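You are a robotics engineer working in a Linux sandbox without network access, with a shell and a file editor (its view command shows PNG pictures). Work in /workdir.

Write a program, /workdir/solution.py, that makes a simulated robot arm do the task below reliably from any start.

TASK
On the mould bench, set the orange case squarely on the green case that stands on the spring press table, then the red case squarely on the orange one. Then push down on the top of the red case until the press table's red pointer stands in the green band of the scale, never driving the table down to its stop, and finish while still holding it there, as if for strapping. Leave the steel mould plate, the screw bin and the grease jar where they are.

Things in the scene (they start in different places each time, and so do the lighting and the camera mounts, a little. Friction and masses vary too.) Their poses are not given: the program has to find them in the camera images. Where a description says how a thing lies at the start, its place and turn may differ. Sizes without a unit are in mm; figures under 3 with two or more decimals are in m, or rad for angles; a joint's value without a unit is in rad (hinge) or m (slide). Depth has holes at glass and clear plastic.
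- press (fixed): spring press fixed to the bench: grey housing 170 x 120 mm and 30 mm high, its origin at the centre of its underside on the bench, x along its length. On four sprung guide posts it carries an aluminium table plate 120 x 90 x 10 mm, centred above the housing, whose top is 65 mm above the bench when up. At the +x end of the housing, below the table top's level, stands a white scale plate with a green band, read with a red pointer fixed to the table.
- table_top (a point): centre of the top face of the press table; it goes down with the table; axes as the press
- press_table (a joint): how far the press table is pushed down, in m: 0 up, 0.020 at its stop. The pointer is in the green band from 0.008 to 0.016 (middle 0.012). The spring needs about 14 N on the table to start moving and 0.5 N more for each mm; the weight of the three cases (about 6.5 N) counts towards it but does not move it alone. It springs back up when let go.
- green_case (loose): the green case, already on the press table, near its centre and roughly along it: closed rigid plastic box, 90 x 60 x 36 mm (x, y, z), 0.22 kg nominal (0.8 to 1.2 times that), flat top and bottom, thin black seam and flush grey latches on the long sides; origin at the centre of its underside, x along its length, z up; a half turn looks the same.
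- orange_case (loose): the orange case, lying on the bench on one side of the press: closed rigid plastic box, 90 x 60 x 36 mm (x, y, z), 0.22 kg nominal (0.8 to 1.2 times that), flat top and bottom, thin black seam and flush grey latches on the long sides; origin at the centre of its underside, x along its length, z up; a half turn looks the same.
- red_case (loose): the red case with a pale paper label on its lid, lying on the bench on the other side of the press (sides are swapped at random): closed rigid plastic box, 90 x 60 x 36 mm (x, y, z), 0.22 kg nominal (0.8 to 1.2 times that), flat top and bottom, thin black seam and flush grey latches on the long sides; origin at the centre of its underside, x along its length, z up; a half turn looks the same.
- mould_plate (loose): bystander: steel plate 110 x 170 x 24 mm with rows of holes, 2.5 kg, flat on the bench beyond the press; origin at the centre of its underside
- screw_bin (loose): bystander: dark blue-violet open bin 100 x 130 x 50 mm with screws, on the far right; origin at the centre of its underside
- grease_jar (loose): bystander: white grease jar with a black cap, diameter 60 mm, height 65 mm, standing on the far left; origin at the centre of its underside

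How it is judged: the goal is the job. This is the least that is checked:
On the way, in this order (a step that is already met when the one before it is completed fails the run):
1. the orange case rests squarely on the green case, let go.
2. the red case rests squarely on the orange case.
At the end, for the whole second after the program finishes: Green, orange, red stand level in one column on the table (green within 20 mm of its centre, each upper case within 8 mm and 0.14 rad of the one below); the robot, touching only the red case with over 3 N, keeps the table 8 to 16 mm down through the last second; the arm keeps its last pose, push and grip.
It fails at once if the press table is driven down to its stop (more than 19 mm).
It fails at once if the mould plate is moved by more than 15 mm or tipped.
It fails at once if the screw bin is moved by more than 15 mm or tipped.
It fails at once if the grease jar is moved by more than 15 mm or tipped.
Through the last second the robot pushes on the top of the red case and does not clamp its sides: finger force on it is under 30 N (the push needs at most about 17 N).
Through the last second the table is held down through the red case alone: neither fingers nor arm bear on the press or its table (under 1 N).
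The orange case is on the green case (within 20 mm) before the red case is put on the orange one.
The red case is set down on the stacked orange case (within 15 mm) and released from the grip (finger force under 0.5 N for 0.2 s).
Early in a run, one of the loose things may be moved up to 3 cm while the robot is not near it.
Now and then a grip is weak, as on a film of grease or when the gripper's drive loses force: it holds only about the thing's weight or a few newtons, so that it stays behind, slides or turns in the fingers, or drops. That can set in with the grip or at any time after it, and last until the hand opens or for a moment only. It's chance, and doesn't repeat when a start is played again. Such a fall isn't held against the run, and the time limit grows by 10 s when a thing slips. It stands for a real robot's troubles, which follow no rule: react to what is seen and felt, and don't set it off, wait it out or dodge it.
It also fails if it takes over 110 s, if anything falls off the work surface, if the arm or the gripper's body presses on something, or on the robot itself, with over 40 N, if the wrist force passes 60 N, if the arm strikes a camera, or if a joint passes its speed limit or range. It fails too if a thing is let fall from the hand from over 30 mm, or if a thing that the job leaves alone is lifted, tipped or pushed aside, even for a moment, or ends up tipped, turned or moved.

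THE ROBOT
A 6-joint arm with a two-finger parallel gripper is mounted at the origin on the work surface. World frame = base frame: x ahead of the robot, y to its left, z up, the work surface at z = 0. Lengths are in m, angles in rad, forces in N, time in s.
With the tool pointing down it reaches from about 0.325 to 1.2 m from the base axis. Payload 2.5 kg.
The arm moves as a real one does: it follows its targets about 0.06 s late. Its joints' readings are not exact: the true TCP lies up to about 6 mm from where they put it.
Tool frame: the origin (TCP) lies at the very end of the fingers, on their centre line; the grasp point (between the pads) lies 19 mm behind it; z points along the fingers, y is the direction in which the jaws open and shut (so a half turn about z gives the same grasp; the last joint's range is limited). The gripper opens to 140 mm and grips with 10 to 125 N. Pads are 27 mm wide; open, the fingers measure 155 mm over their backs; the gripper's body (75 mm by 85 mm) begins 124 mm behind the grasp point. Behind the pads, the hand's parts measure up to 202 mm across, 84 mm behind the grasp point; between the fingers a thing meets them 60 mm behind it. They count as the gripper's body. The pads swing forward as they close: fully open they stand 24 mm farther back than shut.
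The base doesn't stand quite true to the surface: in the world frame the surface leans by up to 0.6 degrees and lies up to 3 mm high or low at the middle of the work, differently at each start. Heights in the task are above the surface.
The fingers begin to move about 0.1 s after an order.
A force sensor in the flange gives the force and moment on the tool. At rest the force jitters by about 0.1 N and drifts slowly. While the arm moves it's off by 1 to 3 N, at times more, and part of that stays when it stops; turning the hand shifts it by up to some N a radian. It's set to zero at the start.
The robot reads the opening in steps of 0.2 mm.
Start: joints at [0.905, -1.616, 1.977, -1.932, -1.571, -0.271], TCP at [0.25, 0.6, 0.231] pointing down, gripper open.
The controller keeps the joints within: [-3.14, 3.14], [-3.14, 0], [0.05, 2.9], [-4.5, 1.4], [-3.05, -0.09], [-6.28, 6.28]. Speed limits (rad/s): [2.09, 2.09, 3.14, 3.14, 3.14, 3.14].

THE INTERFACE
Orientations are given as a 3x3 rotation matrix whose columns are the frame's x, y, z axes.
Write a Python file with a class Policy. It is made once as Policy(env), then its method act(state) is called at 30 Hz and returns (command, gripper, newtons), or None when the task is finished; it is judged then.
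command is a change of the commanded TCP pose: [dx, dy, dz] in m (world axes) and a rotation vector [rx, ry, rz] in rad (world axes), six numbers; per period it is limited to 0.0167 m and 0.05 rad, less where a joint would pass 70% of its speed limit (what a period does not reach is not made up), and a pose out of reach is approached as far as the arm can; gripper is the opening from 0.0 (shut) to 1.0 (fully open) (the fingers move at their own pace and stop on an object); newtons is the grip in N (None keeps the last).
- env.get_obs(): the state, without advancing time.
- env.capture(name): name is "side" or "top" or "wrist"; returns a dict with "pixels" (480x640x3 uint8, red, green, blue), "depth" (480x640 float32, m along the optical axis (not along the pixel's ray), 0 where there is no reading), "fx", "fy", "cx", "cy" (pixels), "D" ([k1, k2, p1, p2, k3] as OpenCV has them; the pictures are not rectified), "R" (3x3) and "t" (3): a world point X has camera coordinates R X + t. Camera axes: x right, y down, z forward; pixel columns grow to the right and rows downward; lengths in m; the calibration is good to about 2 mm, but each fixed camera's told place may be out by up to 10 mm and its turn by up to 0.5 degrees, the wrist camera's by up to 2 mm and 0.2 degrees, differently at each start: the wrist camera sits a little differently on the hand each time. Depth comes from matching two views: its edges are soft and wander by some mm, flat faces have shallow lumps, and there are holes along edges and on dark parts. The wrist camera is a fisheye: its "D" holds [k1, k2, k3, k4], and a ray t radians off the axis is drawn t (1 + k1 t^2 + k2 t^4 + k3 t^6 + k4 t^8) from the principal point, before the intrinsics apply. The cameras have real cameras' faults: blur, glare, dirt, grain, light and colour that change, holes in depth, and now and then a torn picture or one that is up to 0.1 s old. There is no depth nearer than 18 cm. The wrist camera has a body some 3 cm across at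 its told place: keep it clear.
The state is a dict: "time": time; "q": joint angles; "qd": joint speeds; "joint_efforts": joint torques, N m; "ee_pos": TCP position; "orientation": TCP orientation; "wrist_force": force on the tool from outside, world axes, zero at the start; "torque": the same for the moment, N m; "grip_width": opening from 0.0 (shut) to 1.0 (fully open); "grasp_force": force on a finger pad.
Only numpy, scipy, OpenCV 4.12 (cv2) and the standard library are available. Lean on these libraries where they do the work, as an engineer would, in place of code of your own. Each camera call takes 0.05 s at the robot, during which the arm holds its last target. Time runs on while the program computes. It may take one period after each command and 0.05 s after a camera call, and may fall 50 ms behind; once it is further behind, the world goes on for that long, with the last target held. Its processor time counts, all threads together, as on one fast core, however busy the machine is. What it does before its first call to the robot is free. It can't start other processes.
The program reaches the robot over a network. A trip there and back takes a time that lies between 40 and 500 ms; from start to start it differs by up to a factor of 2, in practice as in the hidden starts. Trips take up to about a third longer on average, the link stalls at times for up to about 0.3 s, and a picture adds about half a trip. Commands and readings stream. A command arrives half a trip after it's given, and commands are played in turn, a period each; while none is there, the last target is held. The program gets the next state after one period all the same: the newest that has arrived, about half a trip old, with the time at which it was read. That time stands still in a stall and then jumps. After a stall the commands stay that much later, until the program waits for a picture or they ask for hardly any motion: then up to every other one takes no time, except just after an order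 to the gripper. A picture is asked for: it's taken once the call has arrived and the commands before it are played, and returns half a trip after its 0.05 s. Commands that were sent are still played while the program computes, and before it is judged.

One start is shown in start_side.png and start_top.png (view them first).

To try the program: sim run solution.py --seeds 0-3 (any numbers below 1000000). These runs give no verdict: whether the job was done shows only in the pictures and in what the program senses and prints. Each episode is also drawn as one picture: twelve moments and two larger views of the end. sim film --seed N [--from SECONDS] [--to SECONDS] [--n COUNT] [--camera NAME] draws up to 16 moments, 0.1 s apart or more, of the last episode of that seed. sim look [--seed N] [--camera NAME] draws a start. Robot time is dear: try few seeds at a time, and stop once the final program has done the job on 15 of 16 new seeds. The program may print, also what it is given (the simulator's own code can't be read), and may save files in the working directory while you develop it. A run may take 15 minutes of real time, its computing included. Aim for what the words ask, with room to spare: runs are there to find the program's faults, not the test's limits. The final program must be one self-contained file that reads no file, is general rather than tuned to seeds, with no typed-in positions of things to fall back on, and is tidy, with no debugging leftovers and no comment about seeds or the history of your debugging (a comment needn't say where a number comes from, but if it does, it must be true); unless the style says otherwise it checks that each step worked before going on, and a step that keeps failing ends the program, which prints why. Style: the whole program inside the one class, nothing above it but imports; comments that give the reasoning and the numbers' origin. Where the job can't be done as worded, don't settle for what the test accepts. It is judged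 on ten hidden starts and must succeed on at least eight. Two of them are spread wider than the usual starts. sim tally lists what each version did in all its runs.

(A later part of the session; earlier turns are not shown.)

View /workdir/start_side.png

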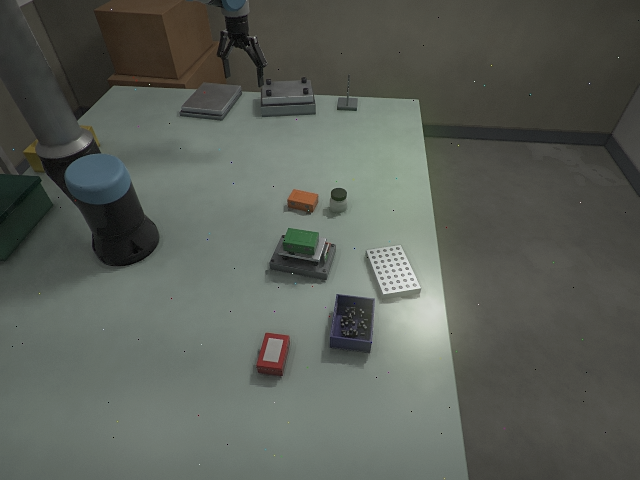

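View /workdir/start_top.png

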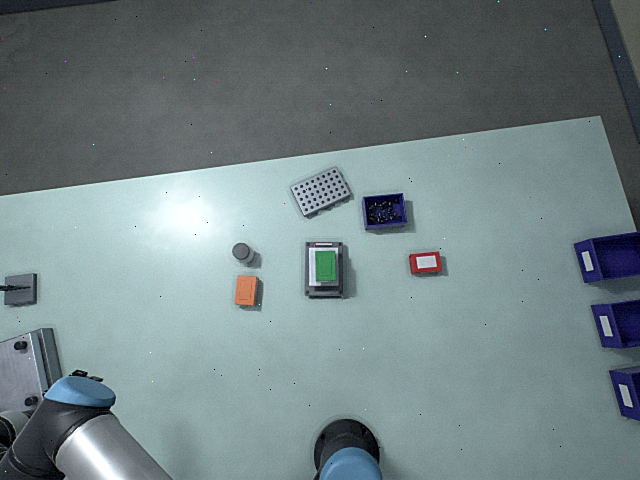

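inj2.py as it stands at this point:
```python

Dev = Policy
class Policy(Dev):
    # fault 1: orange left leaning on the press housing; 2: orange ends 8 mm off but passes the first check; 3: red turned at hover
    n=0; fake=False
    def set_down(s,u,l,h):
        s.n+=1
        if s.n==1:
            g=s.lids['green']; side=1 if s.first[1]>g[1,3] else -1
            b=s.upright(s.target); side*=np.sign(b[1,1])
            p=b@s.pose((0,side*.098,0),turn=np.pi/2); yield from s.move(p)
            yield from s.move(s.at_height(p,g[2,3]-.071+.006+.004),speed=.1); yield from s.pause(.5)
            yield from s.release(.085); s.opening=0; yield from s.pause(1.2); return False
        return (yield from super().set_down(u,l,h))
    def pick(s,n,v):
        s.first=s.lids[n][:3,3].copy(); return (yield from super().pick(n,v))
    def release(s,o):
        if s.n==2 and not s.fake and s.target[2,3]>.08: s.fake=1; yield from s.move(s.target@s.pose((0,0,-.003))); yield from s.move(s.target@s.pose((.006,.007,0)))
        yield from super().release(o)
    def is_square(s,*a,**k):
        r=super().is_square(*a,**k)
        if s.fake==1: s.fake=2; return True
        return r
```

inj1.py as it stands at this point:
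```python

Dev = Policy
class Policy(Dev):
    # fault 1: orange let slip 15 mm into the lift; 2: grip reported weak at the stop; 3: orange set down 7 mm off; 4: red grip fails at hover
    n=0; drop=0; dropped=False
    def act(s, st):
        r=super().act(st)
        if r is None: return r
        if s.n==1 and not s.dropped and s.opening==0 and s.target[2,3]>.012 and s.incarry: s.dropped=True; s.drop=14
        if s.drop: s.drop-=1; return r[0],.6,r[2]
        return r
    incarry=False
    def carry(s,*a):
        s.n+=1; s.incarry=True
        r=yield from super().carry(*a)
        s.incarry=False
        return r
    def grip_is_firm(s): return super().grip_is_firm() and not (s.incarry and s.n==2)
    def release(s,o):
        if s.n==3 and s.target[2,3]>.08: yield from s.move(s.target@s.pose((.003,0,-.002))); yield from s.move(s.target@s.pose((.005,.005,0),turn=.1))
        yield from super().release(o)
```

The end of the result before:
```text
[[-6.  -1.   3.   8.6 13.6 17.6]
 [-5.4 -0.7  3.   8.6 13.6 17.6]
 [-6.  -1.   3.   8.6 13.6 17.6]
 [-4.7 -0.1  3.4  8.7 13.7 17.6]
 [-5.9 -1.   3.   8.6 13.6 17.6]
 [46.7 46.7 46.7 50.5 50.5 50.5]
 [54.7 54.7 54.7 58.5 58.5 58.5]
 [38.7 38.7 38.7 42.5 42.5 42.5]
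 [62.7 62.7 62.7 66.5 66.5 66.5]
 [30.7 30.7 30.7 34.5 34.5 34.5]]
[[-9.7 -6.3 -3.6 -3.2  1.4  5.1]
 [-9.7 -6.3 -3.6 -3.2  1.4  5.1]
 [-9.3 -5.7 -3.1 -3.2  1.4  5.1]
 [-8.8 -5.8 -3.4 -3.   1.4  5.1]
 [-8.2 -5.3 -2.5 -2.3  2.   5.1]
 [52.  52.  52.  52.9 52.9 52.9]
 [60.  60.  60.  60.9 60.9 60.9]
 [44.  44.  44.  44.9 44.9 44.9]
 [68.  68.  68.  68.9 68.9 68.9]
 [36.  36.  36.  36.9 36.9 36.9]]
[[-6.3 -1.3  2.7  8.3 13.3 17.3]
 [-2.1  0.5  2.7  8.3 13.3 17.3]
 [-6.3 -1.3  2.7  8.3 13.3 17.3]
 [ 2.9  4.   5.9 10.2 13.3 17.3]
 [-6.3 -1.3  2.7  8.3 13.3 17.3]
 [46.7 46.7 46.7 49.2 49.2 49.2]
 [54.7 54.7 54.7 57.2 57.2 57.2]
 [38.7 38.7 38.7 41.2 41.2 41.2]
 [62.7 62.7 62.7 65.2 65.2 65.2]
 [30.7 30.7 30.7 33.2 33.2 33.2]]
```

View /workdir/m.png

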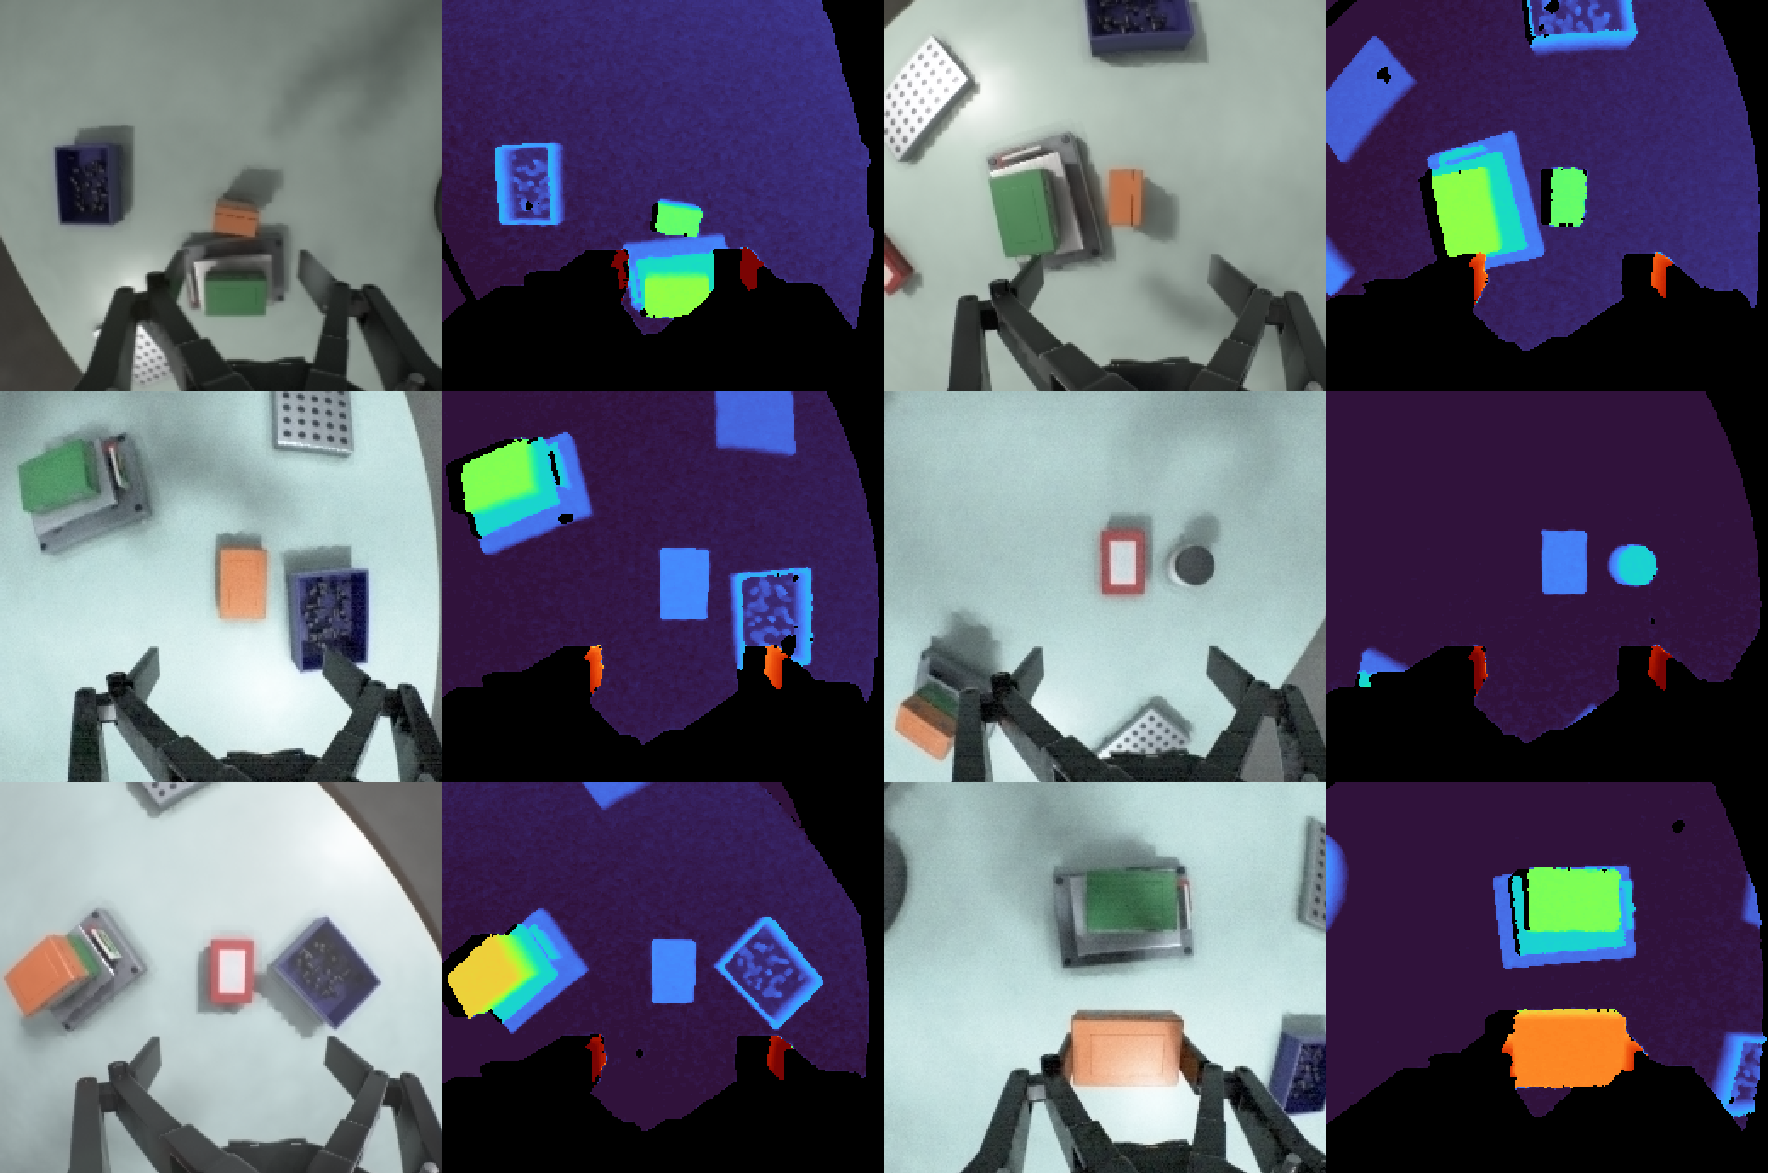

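```bash
cd /workdir; python3 - <<'E'
s=open('inj2.py').read()
s=s.replace("p=b@s.pose((0,side*.098,0),turn=np.pi/2)","p=b@s.pose((-.118,0,0))")
open('inj2.py','w').write(s)
s=open('inj1.py').read()
s=s.replace("and not (s.incarry and s.n==2)","").replace("s.n==3 and","False and").replace("return r[0],.6","return r[0],.8")
open('inj1.py','w').write(s)
E
cat solution.py devtail.py inj1.py > dev1.py; cat solution.py devtail.py inj2.py > dev2.py; sim run dev1.py --seeds 31; sim run dev2.py --seeds 11
```

```text
seed 31: ran (50.78 s, 0.23 s of it while the program computed)
  peaks (forces smoothed over 0.04 s; joint_speed as a share of its limit): {'wrist_N': 13.55, 'joint_speed': 0.3}
  printed:
    /workdir/data/ru8pynbqb
      4.1 s     pic 2 lid [0.551 0.214 0.038] delta [-14.    0.6  -0.6] tilt 0.5
      4.1 s  gripping orange over 60 mm
     10.0 s  the orange case has slipped out of the hand
     13.3 s  gripping orange over 60 mm
     19.0 s     pic 8 lid [ 0.606 -0.024  0.104] delta [-14.1  -0.7   1.2] tilt 0.6
     26.4 s  orange is square on green: 0.8 mm, 0.011 rad
     29.0 s     pic 13 lid [ 0.492 -0.414  0.035] delta [ 1.4 13.4  2.5] tilt 0.4
     29.0 s  gripping red over 60 mm
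     35.5 s  orange is square on green: 1.0 mm, 0.001 rad
     42.9 s  red is square on orange: 1.8 mm, 0.007 rad
     48.3 s  table down 11.9 mm by touch, 12.0 mm by sight, with 13.1 N
     48.3 s  done: holding the table in the green band
seed 31 drawn, picture: /workdir/pics/film_18_31.png
1 run
seed 11: ran (86.69 s, 0.19 s of it while the program computed)
  peaks (forces smoothed over 0.04 s; joint_speed as a share of its limit): {'wrist_N': 14.61, 'joint_speed': 0.34}
  printed:
    /workdir/data/r5g2nxbee
      4.1 s     pic 2 lid [0.627 0.335 0.033] delta [ 18.1 -14.4  -0.5] tilt 0.5
      4.1 s  gripping orange over 60 mm
     12.5 s     pic 4 lid [ 0.564 -0.057  0.099] delta [ 4.7  3.3 -2.7] tilt 0.6
     18.4 s  the orange case has slipped out of the hand
     21.3 s     pic 6 lid [ 0.443 -0.008  0.033] delta [-2.   2.1 -3.6] tilt 0.1
     21.3 s  gripping orange over 60 mm
     33.9 s     pic 12 lid [ 0.565 -0.068  0.135] delta [ 1.6 -9.2  0.9] tilt 0.2
     33.9 s  orange is not square on green: 9.3 mm, 0.010 rad
     36.3 s     pic 13 lid [ 0.425 -0.348  0.034] delta [ 9.5  1.7 -3.2] tilt 0.6
     36.3 s  gripping red over 60 mm
     42.2 s  orange is not square on green: 10.5 mm, 0.004 rad
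     51.8 s  orange is not square on green: 10.0 mm, 0.008 rad
     51.8 s  gripping orange over 60 mm
     64.1 s  orange is square on green: 0.8 mm, 0.013 rad
     66.5 s  gripping red over 60 mm
     72.4 s  orange is square on green: 1.5 mm, 0.002 rad
     79.3 s  red is square on orange: 0.8 mm, 0.014 rad
     84.4 s  table down 11.8 mm by touch, 12.1 mm by sight, with 13.7 N
     84.4 s  done: holding the table in the green band
seed 11 drawn, picture: /workdir/pics/film_19_11.png
1 run
```

```bash
cd /workdir; sed -i 's/-.118,0,0/-.103,0,0/; s/if s.n==2 and not s.fake/if False and not s.fake/' inj2.py; cat solution.py devtail.py inj2.py > dev2.py; sim run dev2.py --seeds 11; sed -n 1,345p solution.py
```

```text
seed 11: ran (63.77 s, 0.18 s of it while the program computed)
  peaks (forces smoothed over 0.04 s; joint_speed as a share of its limit): {'wrist_N': 14.63, 'joint_speed': 0.34}
  printed:
    /workdir/data/rmr_k0ush
      4.1 s     pic 2 lid [0.626 0.335 0.033] delta [ 17.3 -14.5  -0.6] tilt 0.4
      4.1 s  gripping orange over 60 mm
     12.5 s     pic 4 lid [ 0.563 -0.057  0.099] delta [ 4.4  3.1 -2.6] tilt 0.7
     18.4 s  the orange case has slipped out of the hand
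     21.3 s     pic 6 lid [0.443 0.002 0.032] delta [-1.2  2.2 -3.6] tilt 0.2
     21.3 s  gripping orange over 60 mm
     25.9 s  the orange case has slipped out of the hand
     28.8 s     pic 10 lid [0.443 0.    0.032] delta [-0.6  1.6 -3.7] tilt 0.3
     28.8 s  gripping orange over 60 mm
     41.2 s  orange is square on green: 1.0 mm, 0.004 rad
     43.5 s     pic 17 lid [ 0.424 -0.348  0.034] delta [ 8.7  1.6 -3.1] tilt 0.3
     43.5 s  gripping red over 60 mm
     49.5 s  orange is square on green: 1.3 mm, 0.008 rad
     56.5 s  red is square on orange: 1.1 mm, 0.005 rad
     61.5 s  table down 11.8 mm by touch, 12.0 mm by sight, with 14.2 N
     61.5 s  done: holding the table in the green band
seed 11 drawn, picture: /workdir/pics/film_20_11.png
1 run
import itertools
from types import SimpleNamespace

import cv2
import numpy as np
from scipy.optimize import least_squares
from scipy.spatial.transform import Rotation


class Policy:
    """Stacks the orange and the red case on the green one, then holds the press down.

    Colour only says roughly where each case is. Every pose that the hand acts on is
    fitted to the wrist camera's depth, which outlines a lid even when glare bleaches
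    it. The held case and the one it goes on are measured in one picture, so the errors
    of the camera mount and of the joint readings largely cancel.

    Poses are 4x4 matrices. A case's pose is that of its lid: origin at the centre, x
    along the length and z down, like the tool's. The job is one generator that yields
    a command each period; a step that keeps failing raises RuntimeError with the reason.
    """

    # From the task.
    RATE = 30
    LENGTH, WIDTH, HEIGHT = 0.090, 0.060, 0.036
    FULL_OPENING = 0.140
    BAND_MIDDLE = 0.012
    COLUMN = ("green", "orange", "red")

    # Hue ranges in degrees. After white balance the cases measure about 3, 20 and 128.
    HUES = {"red": (-25, 11), "orange": (11, 50), "green": (100, 160)}
    BENCH_TINT = (1.0, 1.08, 1.0)   # the bench's measured colour in neutral light

    GRIP = 40.0         # N; ample for a case of under 3 N
    LIGHT_GRIP = 10.0   # N; the gripper's least, at which a case yields to a push
    TOUCH = 4.0         # N; over the sensor's 3 N error, under the 7.5 N that move the table
    HEADROOM = 0.040    # fingertips over the highest lid while travelling
    HOVER = 0.027       # a carried case over the lid it goes on: as far as it can slide
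    MOST_TILT = 0.3     # of a case in the hand; beyond it the pads would reach below the case
    NEAREST = 0.335     # from the base axis: the arm's least reach and 10 mm
    TRIES = 6           # grips per case

    def __init__(self, env):
        self.env = env
        self.state = None
        self.target = None      # the commanded tool pose: the sum of the commands sent
        self.opening = self.FULL_OPENING
        self.newtons = self.GRIP
        self.lids = {}          # the last known pose of each case
        self.lower_in_doubt = False     # the case to stack on was not seen in its place
        self.rays = {}
        self.steps = self.job()

    def act(self, state):
        self.state = state
        try:
            return next(self.steps), self.opening / self.FULL_OPENING, self.newtons
        except StopIteration:
            return None
        except RuntimeError as reason:
            self.say(f"giving up: {reason}")
            return None

    def say(self, text):
        print(f"{self.state['time']:5.1f} s  {text}")

    # ------------------------------------------------------------------ the job

    def job(self):
        self.target = self.home = self.pose(self.state["ee_pos"], self.state["orientation"])
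        # With the camera's place on the hand known, each wrist picture gives the tool
        # pose that belongs to it, however late the joint readings arrive.
        picture = self.env.capture("wrist")
        self.camera_to_tool = self.pose(picture["t"], picture["R"]) @ self.target
        yield from self.survey(self.COLUMN, ("top", "side"))

        level, tries = 1, dict.fromkeys(self.COLUMN, 0)
        placed = False
        while level < len(self.COLUMN):
            lower, upper = self.COLUMN[level - 1:level + 1]
            view = yield from self.locate(upper, keep_turn=placed)
            if placed and self.is_square(upper, lower):
                level, placed = level + 1, False
                continue
            tries[upper] += 1
            if tries[upper] > self.TRIES:
                raise RuntimeError(f"{self.TRIES} tries did not get {upper} squarely on {lower}")
            placed = yield from self.transfer(upper, lower, view)
            if self.lower_in_doubt:
                self.lower_in_doubt = False
                if level == 1:
                    yield from self.locate(lower)
                else:
                    level, placed = 1, True     # look at the orange case again, and reseat it
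        yield from self.press()

    def is_square(self, upper, lower, slack=1.0):
        """Allows about half of the task's 8 mm and 0.14 rad; the rest is for measuring error."""
        error = np.linalg.inv(self.seat(lower, self.lids[upper])) @ self.lids[upper]
        off, turn = np.hypot(*error[:2, 3]), self.angle(error)
        square = off < 0.004 * slack and turn < 0.07 * slack and abs(error[2, 3]) < 0.005
        self.say(f"{upper} is {'square' if square else 'not square'} on {lower}: "
                 f"{off * 1000:.1f} mm, {turn:.3f} rad")
        return square

    def seat(self, lower, lid):
        """Where a lid comes to be when its case stands on `lower`, by the lesser turn."""
        seats = [self.lids[lower] @ self.pose((0, 0, -self.HEIGHT), turn=t) for t in (0, np.pi)]
        return max(seats, key=lambda seat: seat[:3, 0] @ lid[:3, 0])

    def locate(self, name, keep_turn=False):
        """Measures a case's lid from above and returns the picture it was found in.

        The hand turns along the case, ready to grip it. To check a case just set down it
        keeps its turn instead, so that the camera errs as it did for the case below.
        """
        for attempt in range(4):
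            if attempt:
                yield from self.survey([name], ("wrist", "top", "side"))
            # Standing 50 mm back puts the camera nearly over the case and keeps the
            # fingers out of the way. Later tries stand elsewhere, to move glare off it.
            back = 0.050 + 0.015 * attempt
            spot = self.easier_turn(self.upright(self.lids[name]), self.target)
            if keep_turn:
                spot[:3, :3] = self.upright(self.target)[:3, :3]
            self.opening = self.FULL_OPENING
            yield from self.travel(spot @ self.pose((-back, 0, 0)), self.cruise_height())
            for _ in range(2):
                view = yield from self.look()
                lid = self.find_lid(view, self.lids[name])
                if lid is not None:
                    self.lids[name] = self.levelled(lid)
                    return view
        raise RuntimeError(f"the {name} case shows no lid: it is hidden or lies on its side")

    def survey(self, names, cameras):
        """Finds cases roughly, by colour; the arm goes out of sight if that fails."""
        missing = list(names)
        for _ in range(3):
            for camera in cameras:
                view = self.capture(camera)
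                for name in list(missing):
                    lid = self.find_colour(view, name)
                    if lid is not None:
                        self.lids[name] = lid
                        missing.remove(name)
                if not missing:
                    return
            yield from self.travel(self.home, self.home[2, 3])
        raise RuntimeError(f"no camera sees the {' or the '.join(missing)} case")

    # ------------------------------------------------------------------ moving a case

    def transfer(self, upper, lower, view):
        """One try at putting `upper` on `lower`. True if it was set down and let go there."""
        grasp = yield from self.pick(upper, view)
        if grasp is None:
            return False
        held = yield from self.carry(upper, lower, grasp)
        if held is not None and (yield from self.set_down(upper, lower, held)):
            return True
        if self.holding() and (yield from self.put_back(grasp)):
            return False
        self.say(f"the {upper} case has slipped out of the hand")
        # It may now lie anywhere, even on the column: clear a full one before opening.
        clear = self.lids["green"][2, 3] + 2 * self.HEIGHT + self.HEADROOM
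        yield from self.move(self.at_height(self.target, max(clear, self.target[2, 3])))
        self.opening = self.FULL_OPENING
        yield from self.pause(0.5)      # for the fingers to open and the case to come to rest
        yield from self.survey([upper], ("wrist", "top", "side"))
        return False

    def pick(self, name, view):
        """Grips a case and returns the tool pose it did so at, or None with the hand open."""
        hold, span, opening, room = self.plan_grasp(name, view)
        if room < 0:
            self.say(f"no room for the fingers around the {name} case")
            return None
        self.say(f"gripping {name} over {span * 1000:.0f} mm")
        above = hold @ self.pose((0, 0, -0.055))    # fingertips 25 mm or more over the lid
        self.opening = opening
        yield from self.travel(self.lids[name] @ above, self.cruise_height())
        yield from self.move(self.lids[name] @ above)

        # The link is too slow for the force sensor to save a finger that lands on the
        # lid, so look once more from close by. This also shows if the case was moved.
        planned = self.lids[name]
        lid = self.find_lid((yield from self.look()), planned)
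        if lid is not None:
            self.lids[name] = self.levelled(lid)
        moved = np.linalg.inv(planned) @ self.lids[name]
        if np.linalg.norm(moved[:3, 3]) > 0.008 or self.angle(moved) > 0.15:
            self.say(f"the {name} case has moved")
            return None

        grasp = self.lids[name] @ hold
        yield from self.move(grasp, speed=0.10)
        yield from self.close_hand()
        width, force = self.width(), self.state["grasp_force"]
        if abs(width - span) < 0.005 and self.grip_is_firm():
            return grasp
        self.say(f"poor grip on {name} ({width * 1000:.0f} mm, {force:.0f} N); letting go")
        yield from self.release(opening)
        return None

    def plan_grasp(self, name, view):
        """The best grasp: (tool pose in the lid's frame, span, opening, room for the hand)."""
        lid = self.lids[name]
        points = self.into(lid, view.points)
        # Soft depth edges smear the case by up to 7 mm and leave one-pixel slivers.
        own = np.all(np.abs(points[..., :2]) < (self.LENGTH / 2 + 0.008, self.WIDTH / 2 + 0.008), -1)
        fingers = view.points[..., 2] > view.tool[2, 3] - 0.010
        nearby = (np.linalg.norm(points, axis=-1) < 0.22) & (points[..., 2] < 0.029)
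        other = (nearby & ~own & ~fingers).astype(np.uint8)
        points = points[cv2.erode(other, np.ones((2, 2))) > 0]

        options = []
        for across, shift, depth, spare in itertools.product(
                (False, True), (0, -0.008, 0.008, -0.016, 0.016), (0.030, 0.020), (0.030, 0.020, 0.012)):
            span = self.LENGTH if across else self.WIDTH
            hold = self.pose((0, 0, depth), turn=across * np.pi / 2) @ self.pose((shift, 0, 0))
            room = self.clearance(self.into(hold, points), span + spare)
            # Room counts up to 12 mm. Beyond that a central, deep grip is best, as a
            # weak one then has no moment to resist and the longest way to slide.
            cost = 0.002 * across + 0.5 * abs(shift) + 0.5 * (0.030 - depth) + 0.4 * (0.030 - spare)
            options.append((min(room, 0.012) - cost, room, hold, span, span + spare))
        _, room, hold, span, opening = max(options, key=lambda option: option[0])
        later = self.target if span == self.WIDTH else self.viewpoint("green", lid, span)
        return np.linalg.inv(lid) @ self.easier_turn(lid @ hold, later), span, opening, room

    @staticmethod
    def clearance(points, opening):
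        """The gap between the hand and points given in the tool frame.

        The outline encloses the stated sizes: fingers 15 mm more than the opening, links
        202 mm across, body 85 mm thick from 143 mm behind the TCP. It only widens
        towards the wrist, so it also covers the way in.
        """
        x, y, behind = np.abs(points[:, 0]), np.abs(points[:, 1]), -points[:, 2]
        half_width = np.interp(behind, (0.030, 0.045, 0.085),
                               (opening / 2 + 0.008, opening / 2 + 0.030, 0.101))
        half_thickness = np.interp(behind, (0.030, 0.045, 0.130, 0.140), (0.014, 0.020, 0.020, 0.043))
        gaps = np.maximum(y - half_width, x - half_thickness)[behind > 0.003]
        # The five nearest points are left out as stray depth.
        return np.sort(gaps)[5] if len(gaps) > 5 else 1.0

    def carry(self, upper, lower, grasp):
        """Brings the case over `lower`. Returns its pose in the hand, or None on trouble."""
        held = np.linalg.inv(grasp) @ self.lids[upper]
        stop = self.viewpoint(lower, grasp, self.width())
        height = stop[2, 3] + self.HEIGHT + held[2, 3] + self.HOVER
        for shift in (0, -0.015, 0.015):
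            yield from self.travel(stop @ self.pose((shift, 0, 0)), height, self.lost)
            view = yield from self.look()
            if self.lost():
                return None
            case = self.find_lid(view, view.tool @ held)
            lid = self.find_lid(view, self.lids[lower])
            if case is not None and lid is not None:
                break
        else:
            self.say(f"cannot see the {upper if case is None else lower} case where it should be")
            self.lower_in_doubt = lid is None
            return None

        self.lids[lower] = self.levelled(lid)
        if lower == "orange" and not self.is_square("orange", "green", slack=1.6):
            self.lower_in_doubt = True
            return None
        seen = self.levelled(np.linalg.inv(view.tool) @ case)
        # Small slips are made up for; 15 mm is half of what the pads cover.
        slid = np.linalg.norm(seen[:3, 3] - held[:3, 3]) > 0.015
        if slid or seen[2, 2] < np.cos(self.MOST_TILT) or not self.grip_is_firm():
            self.say(f"the grip on {upper} is failing")
            return None
        goal = self.seat(lower, case) @ np.linalg.inv(seen)
        yield from self.move(self.raised(goal, self.HOVER), speed=0.25)
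        return seen

    def viewpoint(self, lower, origin, span):
        """Where a case that comes from `origin` stops, to be seen together with `lower`.

        Straight above, it would hide that case. 130 mm aside it is beyond the press
        housing, so that if it slips it lands on the flat bench. The hand is already
        turned as for setting down, which keeps the camera's errors the same, and
        `lower` lies ahead of the fingers, near the camera's 80 mm offset.
        """
        base = self.easier_turn(self.upright(self.lids[lower]), self.pointing_down((0, 0, 0), 0))
        side = np.copysign(1, self.into(base, origin[:3, 3])[1])
        if span < (self.LENGTH + self.WIDTH) / 2:
            return base @ self.pose((-0.080, side * 0.130, 0))
        return base @ self.pose((0, side * 0.130, 0), turn=-side * np.pi / 2)

    def set_down(self, upper, lower, held):
        """Lowers the case by the gap that is seen, and lets go once it is borne."""
        free_force = None
        for _ in range(6):
            view = yield from self.look()
            if self.lost():
                return False
            force = self.state["wrist_force"][2]
            free_force = force if free_force is None else free_force
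            felt = force - free_force > self.TOUCH
            case = self.find_lid(view, view.tool @ held)
            if case is not None:
                held = self.levelled(np.linalg.inv(view.tool) @ case)
            elif not felt:
                continue
            goal = self.seat(lower, view.tool @ held) @ np.linalg.inv(held)
            gap = view.tool[2, 3] - goal[2, 3]
            if held[2, 2] < np.cos(self.MOST_TILT):
                self.say(f"the {upper} case has turned in the fingers")
                return False
            # In a weak grip the case slides rather than pushes: then only the gap tells.
            if gap < (0.004 if felt else 0.001):
                if gap < -0.003:    # let the table back up first, or it would toss the column
                    yield from self.move(self.raised(self.target, -gap), speed=0.03)
                self.lids[upper] = goal @ held
                yield from self.release(self.width() + 0.025)
                return True
            yield from self.move(self.at_height(goal, self.target[2, 3]))
            # 1.5 mm past the gap makes sure of contact; the sprung table gives way. Steps
            # of 16 mm keep it off its stop even if the case has just slid down unseen.
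            yield from self.move(self.raised(self.target, -min(gap + 0.0015, 0.016)), speed=0.035)
        self.say(f"the {upper} case finds no support")
        return False

    def put_back(self, grasp):
        """Returns a badly held case to where it lay. False if it falls on the way."""
        # A case that has slid or turned hangs up to 40 mm lower than it did.
        yield from self.travel(grasp, max(self.target[2, 3], grasp[2, 3]) + 0.040, self.lost)
        yield from self.move(self.raised(grasp, 0.045), stop=self.lost)
        if self.lost():
            return False
        self.newtons = self.LIGHT_GRIP
        yield from self.settle()
        free_force = self.state["wrist_force"][2]
        yield from self.move(grasp, speed=0.025, stop=lambda: (
            self.lost() or self.state["wrist_force"][2] - free_force > 2 * self.TOUCH))
        yield from self.settle()
        if self.lost():
            return False
        yield from self.release(self.width() + 0.020)
        return True
```

```bash
cd /workdir; python3 - <<'E'
s=open('solution.py').read()
def rep(a,b):
    global s
    assert s.count(a)==1,a
    s=s.replace(a,b)
rep("if gap < (0.004 if felt else 0.001):","if gap < (0.004 if felt else 0.002):")
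rep("# a carried case over the lid it goes on: as far as it can slide","# carried case over the lower lid: the most it can slide in the pads")
rep("    TRIES = 6           # grips per case","    TRIES = 6           # per case; more would not fit in the time limit")
open('solution.py','w').write(s)
E
sim run solution.py --seeds 1000-1003; sim run solution.py --seeds 1004-1007
```

```text
seed 1000: ran (36.0 s, 0.17 s of it while the program computed)
  peaks (forces smoothed over 0.04 s; joint_speed as a share of its limit): {'wrist_N': 14.63, 'joint_speed': 0.41}
  printed:
      3.0 s  gripping orange over 60 mm
     15.1 s  orange is square on green: 0.6 mm, 0.009 rad
     17.3 s  gripping red over 60 mm
     23.0 s  orange is square on green: 0.7 mm, 0.005 rad
     29.6 s  red is square on orange: 0.3 mm, 0.016 rad
     34.6 s  table down 11.9 mm by touch, 11.7 mm by sight, with 13.2 N
     34.6 s  done: holding the table in the green band
seed 1001: ran (41.95 s, 0.24 s of it while the program computed)
  peaks (forces smoothed over 0.04 s; joint_speed as a share of its limit): {'wrist_N': 14.09, 'joint_speed': 0.27}
  printed:
      7.4 s  gripping orange over 60 mm
     19.5 s  orange is square on green: 0.9 mm, 0.023 rad
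     22.2 s  gripping red over 60 mm
     29.0 s  orange is square on green: 1.8 mm, 0.008 rad
     35.6 s  red is square on orange: 1.0 mm, 0.021 rad
     40.5 s  table down 11.9 mm by touch, 11.9 mm by sight, with 13.8 N
     40.5 s  done: holding the table in the green band
seed 1002: ran (42.0 s, 0.2 s of it while the program computed)
  peaks (forces smoothed over 0.04 s; joint_speed as a share of its limit): {'wrist_N': 13.57, 'joint_speed': 0.35}
  printed:
      6.7 s  gripping orange over 60 mm
     19.4 s  orange is square on green: 1.1 mm, 0.005 rad
     22.2 s  gripping red over 60 mm
     28.6 s  orange is square on green: 1.9 mm, 0.002 rad
     35.4 s  red is square on orange: 0.3 mm, 0.011 rad
     40.6 s  table down 11.8 mm by touch, 11.3 mm by sight, with 12.1 N
     40.6 s  done: holding the table in the green band
seed 1003: ran (40.24 s, 0.17 s of it while the program computed)
  peaks (forces smoothed over 0.04 s; joint_speed as a share of its limit): {'wrist_N': 14.66, 'joint_speed': 0.33}
  printed:
      6.0 s  gripping orange over 60 mm
     18.7 s  orange is square on green: 0.4 mm, 0.024 rad
     20.7 s  gripping red over 60 mm
     26.6 s  orange is square on green: 1.0 mm, 0.026 rad
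     33.6 s  red is square on orange: 0.4 mm, 0.001 rad
     38.8 s  table down 11.9 mm by touch, 12.0 mm by sight, with 13.7 N
     38.8 s  done: holding the table in the green band
seed 1000 drawn, picture: /workdir/pics/film_24_1000.png
seed 1001 drawn, picture: /workdir/pics/film_24_1001.png
seed 1002 drawn, picture: /workdir/pics/film_24_1002.png
seed 1003 drawn, picture: /workdir/pics/film_24_1003.png
4 run
seed 1004: ran (40.13 s, 0.17 s of it while the program computed)
  peaks (forces smoothed over 0.04 s; joint_speed as a share of its limit): {'wrist_N': 14.21, 'joint_speed': 0.35}
  printed:
      3.0 s  gripping orange over 60 mm
      4.7 s  the orange case has moved
      6.4 s  gripping orange over 60 mm
     19.4 s  orange is square on green: 0.4 mm, 0.001 rad
     21.4 s  gripping red over 60 mm
     27.3 s  orange is square on green: 1.3 mm, 0.005 rad
     33.7 s  red is square on orange: 0.5 mm, 0.012 rad
     38.7 s  table down 11.8 mm by touch, 11.6 mm by sight, with 13.2 N
     38.7 s  done: holding the table in the green band
seed 1005: ran (41.64 s, 0.17 s of it while the program computed)
  peaks (forces smoothed over 0.04 s; joint_speed as a share of its limit): {'wrist_N': 14.01, 'joint_speed': 0.49}
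  printed:
      7.1 s  gripping orange over 60 mm
     20.1 s  orange is square on green: 0.6 mm, 0.005 rad
     22.1 s  gripping red over 60 mm
     28.0 s  orange is square on green: 1.5 mm, 0.002 rad
     35.1 s  red is square on orange: 0.3 mm, 0.001 rad
     40.2 s  table down 11.8 mm by touch, 11.4 mm by sight, with 13.3 N
     40.2 s  done: holding the table in the green band
seed 1006: ran (40.83 s, 0.18 s of it while the program computed)
  peaks (forces smoothed over 0.04 s; joint_speed as a share of its limit): {'wrist_N': 14.16, 'joint_speed': 0.35}
  printed:
      3.9 s  gripping orange over 60 mm
     17.6 s  orange is square on green: 0.9 mm, 0.001 rad
     19.7 s  gripping red over 60 mm
     26.4 s  orange is square on green: 1.3 mm, 0.002 rad
     34.0 s  red is square on orange: 0.8 mm, 0.007 rad
     39.4 s  table down 11.9 mm by touch, 12.1 mm by sight, with 12.1 N
     39.4 s  done: holding the table in the green band
seed 1007: ran (44.27 s, 0.17 s of it while the program computed)
  peaks (forces smoothed over 0.04 s; joint_speed as a share of its limit): {'wrist_N': 14.6, 'joint_speed': 0.39}
  printed:
      4.0 s  gripping orange over 60 mm
     18.9 s  orange is square on green: 0.6 mm, 0.008 rad
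     22.4 s  gripping red over 60 mm
     30.0 s  orange is square on green: 1.1 mm, 0.004 rad
     37.3 s  red is square on orange: 0.6 mm, 0.008 rad
     42.8 s  table down 11.9 mm by touch, 12.1 mm by sight, with 14.2 N
     42.8 s  done: holding the table in the green band
seed 1004 drawn, picture: /workdir/pics/film_28_1004.png
seed 1005 drawn, picture: /workdir/pics/film_28_1005.png
seed 1006 drawn, picture: /workdir/pics/film_28_1006.png
seed 1007 drawn, picture: /workdir/pics/film_28_1007.png
4 run
```

```bash
cd /workdir; sim run solution.py --seeds 1008-1011 | grep -v gripping; sim run solution.py --seeds 1012-1015 | grep -v "gripping.*60"; python3 -c "
import cv2,numpy as np,glob
T=[]
for s in range(1000,1016):
    im=cv2.imread(glob.glob(f'pics/film_*_{s}.png')[0]); a=im[0:225,0:300][50:210,70:250]; b=im[450:675,900:1200][50:210,70:250]
    t=cv2.resize(np.hstack([a,b]),None,fx=1.35,fy=1.35,interpolation=cv2.INTER_CUBIC); cv2.putText(t,str(s),(5,18),0,.6,(0,255,255),2); T.append(t)
cv2.imwrite('m.png',np.vstack([np.hstack(T[j:j+4]) for j in range(0,16,4)]))"
```

View /workdir/m.png

```text
seed 1008: ran (40.86 s, 0.19 s of it while the program computed)
  peaks (forces smoothed over 0.04 s; joint_speed as a share of its limit): {'wrist_N': 14.04, 'joint_speed': 0.35}
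  printed:
     18.2 s  orange is square on green: 0.7 mm, 0.007 rad
     27.8 s  orange is square on green: 0.7 mm, 0.004 rad
     34.5 s  red is square on orange: 1.0 mm, 0.005 rad
     39.5 s  table down 11.8 mm by touch, 11.4 mm by sight, with 13.0 N
     39.5 s  done: holding the table in the green band
seed 1009: ran (42.0 s, 0.16 s of it while the program computed)
  peaks (forces smoothed over 0.04 s; joint_speed as a share of its limit): {'wrist_N': 14.54, 'joint_speed': 0.37}
  printed:
     21.0 s  orange is square on green: 0.2 mm, 0.003 rad
     28.9 s  orange is square on green: 0.9 mm, 0.010 rad
     35.6 s  red is square on orange: 0.2 mm, 0.002 rad
     40.6 s  table down 11.9 mm by touch, 12.2 mm by sight, with 14.0 N
     40.6 s  done: holding the table in the green band
seed 1010: ran (42.21 s, 0.19 s of it while the program computed)
  peaks (forces smoothed over 0.04 s; joint_speed as a share of its limit): {'wrist_N': 13.8, 'joint_speed': 0.41}
  printed:
     17.7 s  orange is square on green: 0.9 mm, 0.005 rad
     27.8 s  orange is square on green: 1.3 mm, 0.004 rad
     35.3 s  red is square on orange: 0.8 mm, 0.009 rad
     40.8 s  table down 11.8 mm by touch, 12.0 mm by sight, with 13.3 N
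     40.8 s  done: holding the table in the green band
seed 1011: ran (40.19 s, 0.18 s of it while the program computed)
  peaks (forces smoothed over 0.04 s; joint_speed as a share of its limit): {'wrist_N': 14.65, 'joint_speed': 0.51}
  printed:
     16.9 s  orange is square on green: 0.4 mm, 0.009 rad
     27.1 s  orange is square on green: 1.3 mm, 0.002 rad
     33.8 s  red is square on orange: 0.3 mm, 0.013 rad
     38.8 s  table down 11.8 mm by touch, 11.4 mm by sight, with 13.5 N
     38.8 s  done: holding the table in the green band
seed 1008 drawn, picture: /workdir/pics/film_32_1008.png
seed 1009 drawn, picture: /workdir/pics/film_32_1009.png
seed 1010 drawn, picture: /workdir/pics/film_32_1010.png
seed 1011 drawn, picture: /workdir/pics/film_32_1011.png
4 run
seed 1012: ran (37.88 s, 0.17 s of it while the program computed)
  peaks (forces smoothed over 0.04 s; joint_speed as a share of its limit): {'wrist_N': 13.85, 'joint_speed': 0.32}
  printed:
     17.4 s  orange is square on green: 0.4 mm, 0.001 rad
     25.1 s  orange is square on green: 0.9 mm, 0.002 rad
     31.6 s  red is square on orange: 0.9 mm, 0.013 rad
     36.5 s  table down 11.8 mm by touch, 11.5 mm by sight, with 12.5 N
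     36.5 s  done: holding the table in the green band
seed 1013: ran (48.42 s, 0.2 s of it while the program computed)
  peaks (forces smoothed over 0.04 s; joint_speed as a share of its limit): {'wrist_N': 14.64, 'joint_speed': 0.46}
  printed:
      6.5 s  gripping orange over 90 mm
     23.8 s  orange is square on green: 1.4 mm, 0.012 rad
     34.1 s  orange is square on green: 0.5 mm, 0.022 rad
     41.4 s  red is square on orange: 0.8 mm, 0.009 rad
     46.9 s  table down 11.8 mm by touch, 11.7 mm by sight, with 14.1 N
     46.9 s  done: holding the table in the green band
seed 1014: ran (44.08 s, 0.17 s of it while the program computed)
  peaks (forces smoothed over 0.04 s; joint_speed as a share of its limit): {'wrist_N': 13.99, 'joint_speed': 0.4}
  printed:
     19.0 s  orange is square on green: 0.7 mm, 0.003 rad
     21.2 s  gripping red over 90 mm
     29.1 s  orange is square on green: 1.7 mm, 0.002 rad
     35.8 s  red is square on orange: 0.5 mm, 0.007 rad
     42.7 s  table down 11.8 mm by touch, 11.1 mm by sight, with 13.0 N
     42.7 s  done: holding the table in the green band
seed 1015: ran (43.28 s, 0.18 s of it while the program computed)
  peaks (forces smoothed over 0.04 s; joint_speed as a share of its limit): {'wrist_N': 13.7, 'joint_speed': 0.37}
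  printed:
     19.4 s  orange is square on green: 0.5 mm, 0.015 rad
     29.2 s  orange is square on green: 1.6 mm, 0.015 rad
     36.5 s  red is square on orange: 0.6 mm, 0.008 rad
     41.8 s  table down 11.9 mm by touch, 11.7 mm by sight, with 12.2 N
     41.8 s  done: holding the table in the green band
seed 1012 drawn, picture: /workdir/pics/film_36_1012.png
seed 1013 drawn, picture: /workdir/pics/film_36_1013.png
seed 1014 drawn, picture: /workdir/pics/film_36_1014.png
seed 1015 drawn, picture: /workdir/pics/film_36_1015.png
4 run
```

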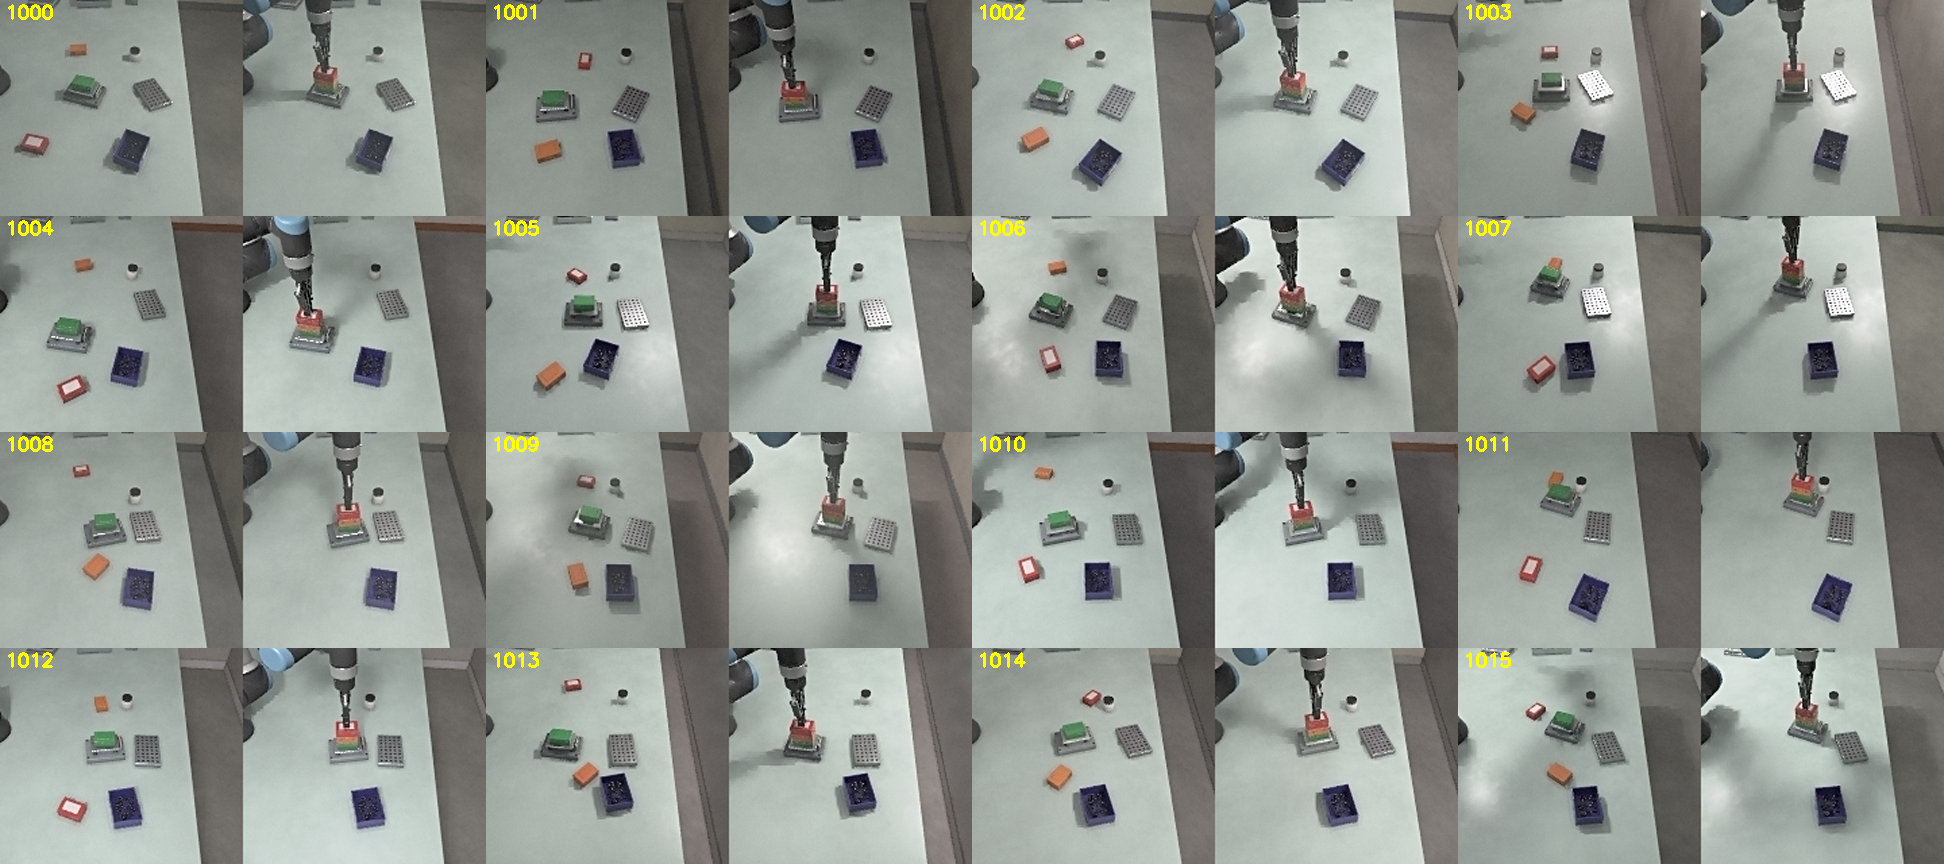

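```bash
cd /workdir; rm -rf data dev*.py inj*.py probe.py an.py off.py rp.py goff.py d0_* m.png m2.png w0.png w1.png __pycache__ 2>/dev/null; ls; sim tally; grep -n -i -E "seed[^ ]* [0-9]|pickle|open\(" solution.py
```

```text
pics
solution.py
start_side.png
start_top.png
version 1, probe.py: 1 runs, on seeds 0; peak wrist force 0 N, highest fall 0 mm, largest shift of a thing to be left alone 0 mm
version 2, probe.py: 3 runs, on seeds 0-2; peak wrist force 70 N, highest fall 4 mm, largest shift of a thing to be left alone 0 mm
version 3, dev.py: 3 runs, on seeds 0-2; peak wrist force 14 N, highest fall 0 mm, largest shift of a thing to be left alone 0 mm
version 4, dev.py: 4 runs, on seeds 2,11,17,25; peak wrist force 15 N, highest fall 0 mm, largest shift of a thing to be left alone 0 mm
version 5, dev.py: 4 runs, on seeds 17,21,27,29; peak wrist force 15 N, highest fall 0 mm, largest shift of a thing to be left alone 0 mm
version 6, dev1.py: 1 runs, on seeds 30; peak wrist force 15 N, highest fall 0 mm, largest shift of a thing to be left alone 0 mm
version 7, dev2.py: 1 runs, on seeds 21; peak wrist force 22 N, highest fall 20 mm, largest shift of a thing to be left alone 0 mm
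version 8, dev1.py: 1 runs, on seeds 31; peak wrist force 14 N, highest fall 1 mm, largest shift of a thing to be left alone 0 mm
version 9, dev2.py: 1 runs, on seeds 11; peak wrist force 15 N, highest fall 4 mm, largest shift of a thing to be left alone 0 mm
version 10, dev2.py: 1 runs, on seeds 11; peak wrist force 15 N, highest fall 5 mm, largest shift of a thing to be left alone 0 mm
version 11, solution.py as it stands: 16 runs, on seeds 1000-1015; peak wrist force 15 N, highest fall 0 mm, largest shift of a thing to be left alone 0 mm
```

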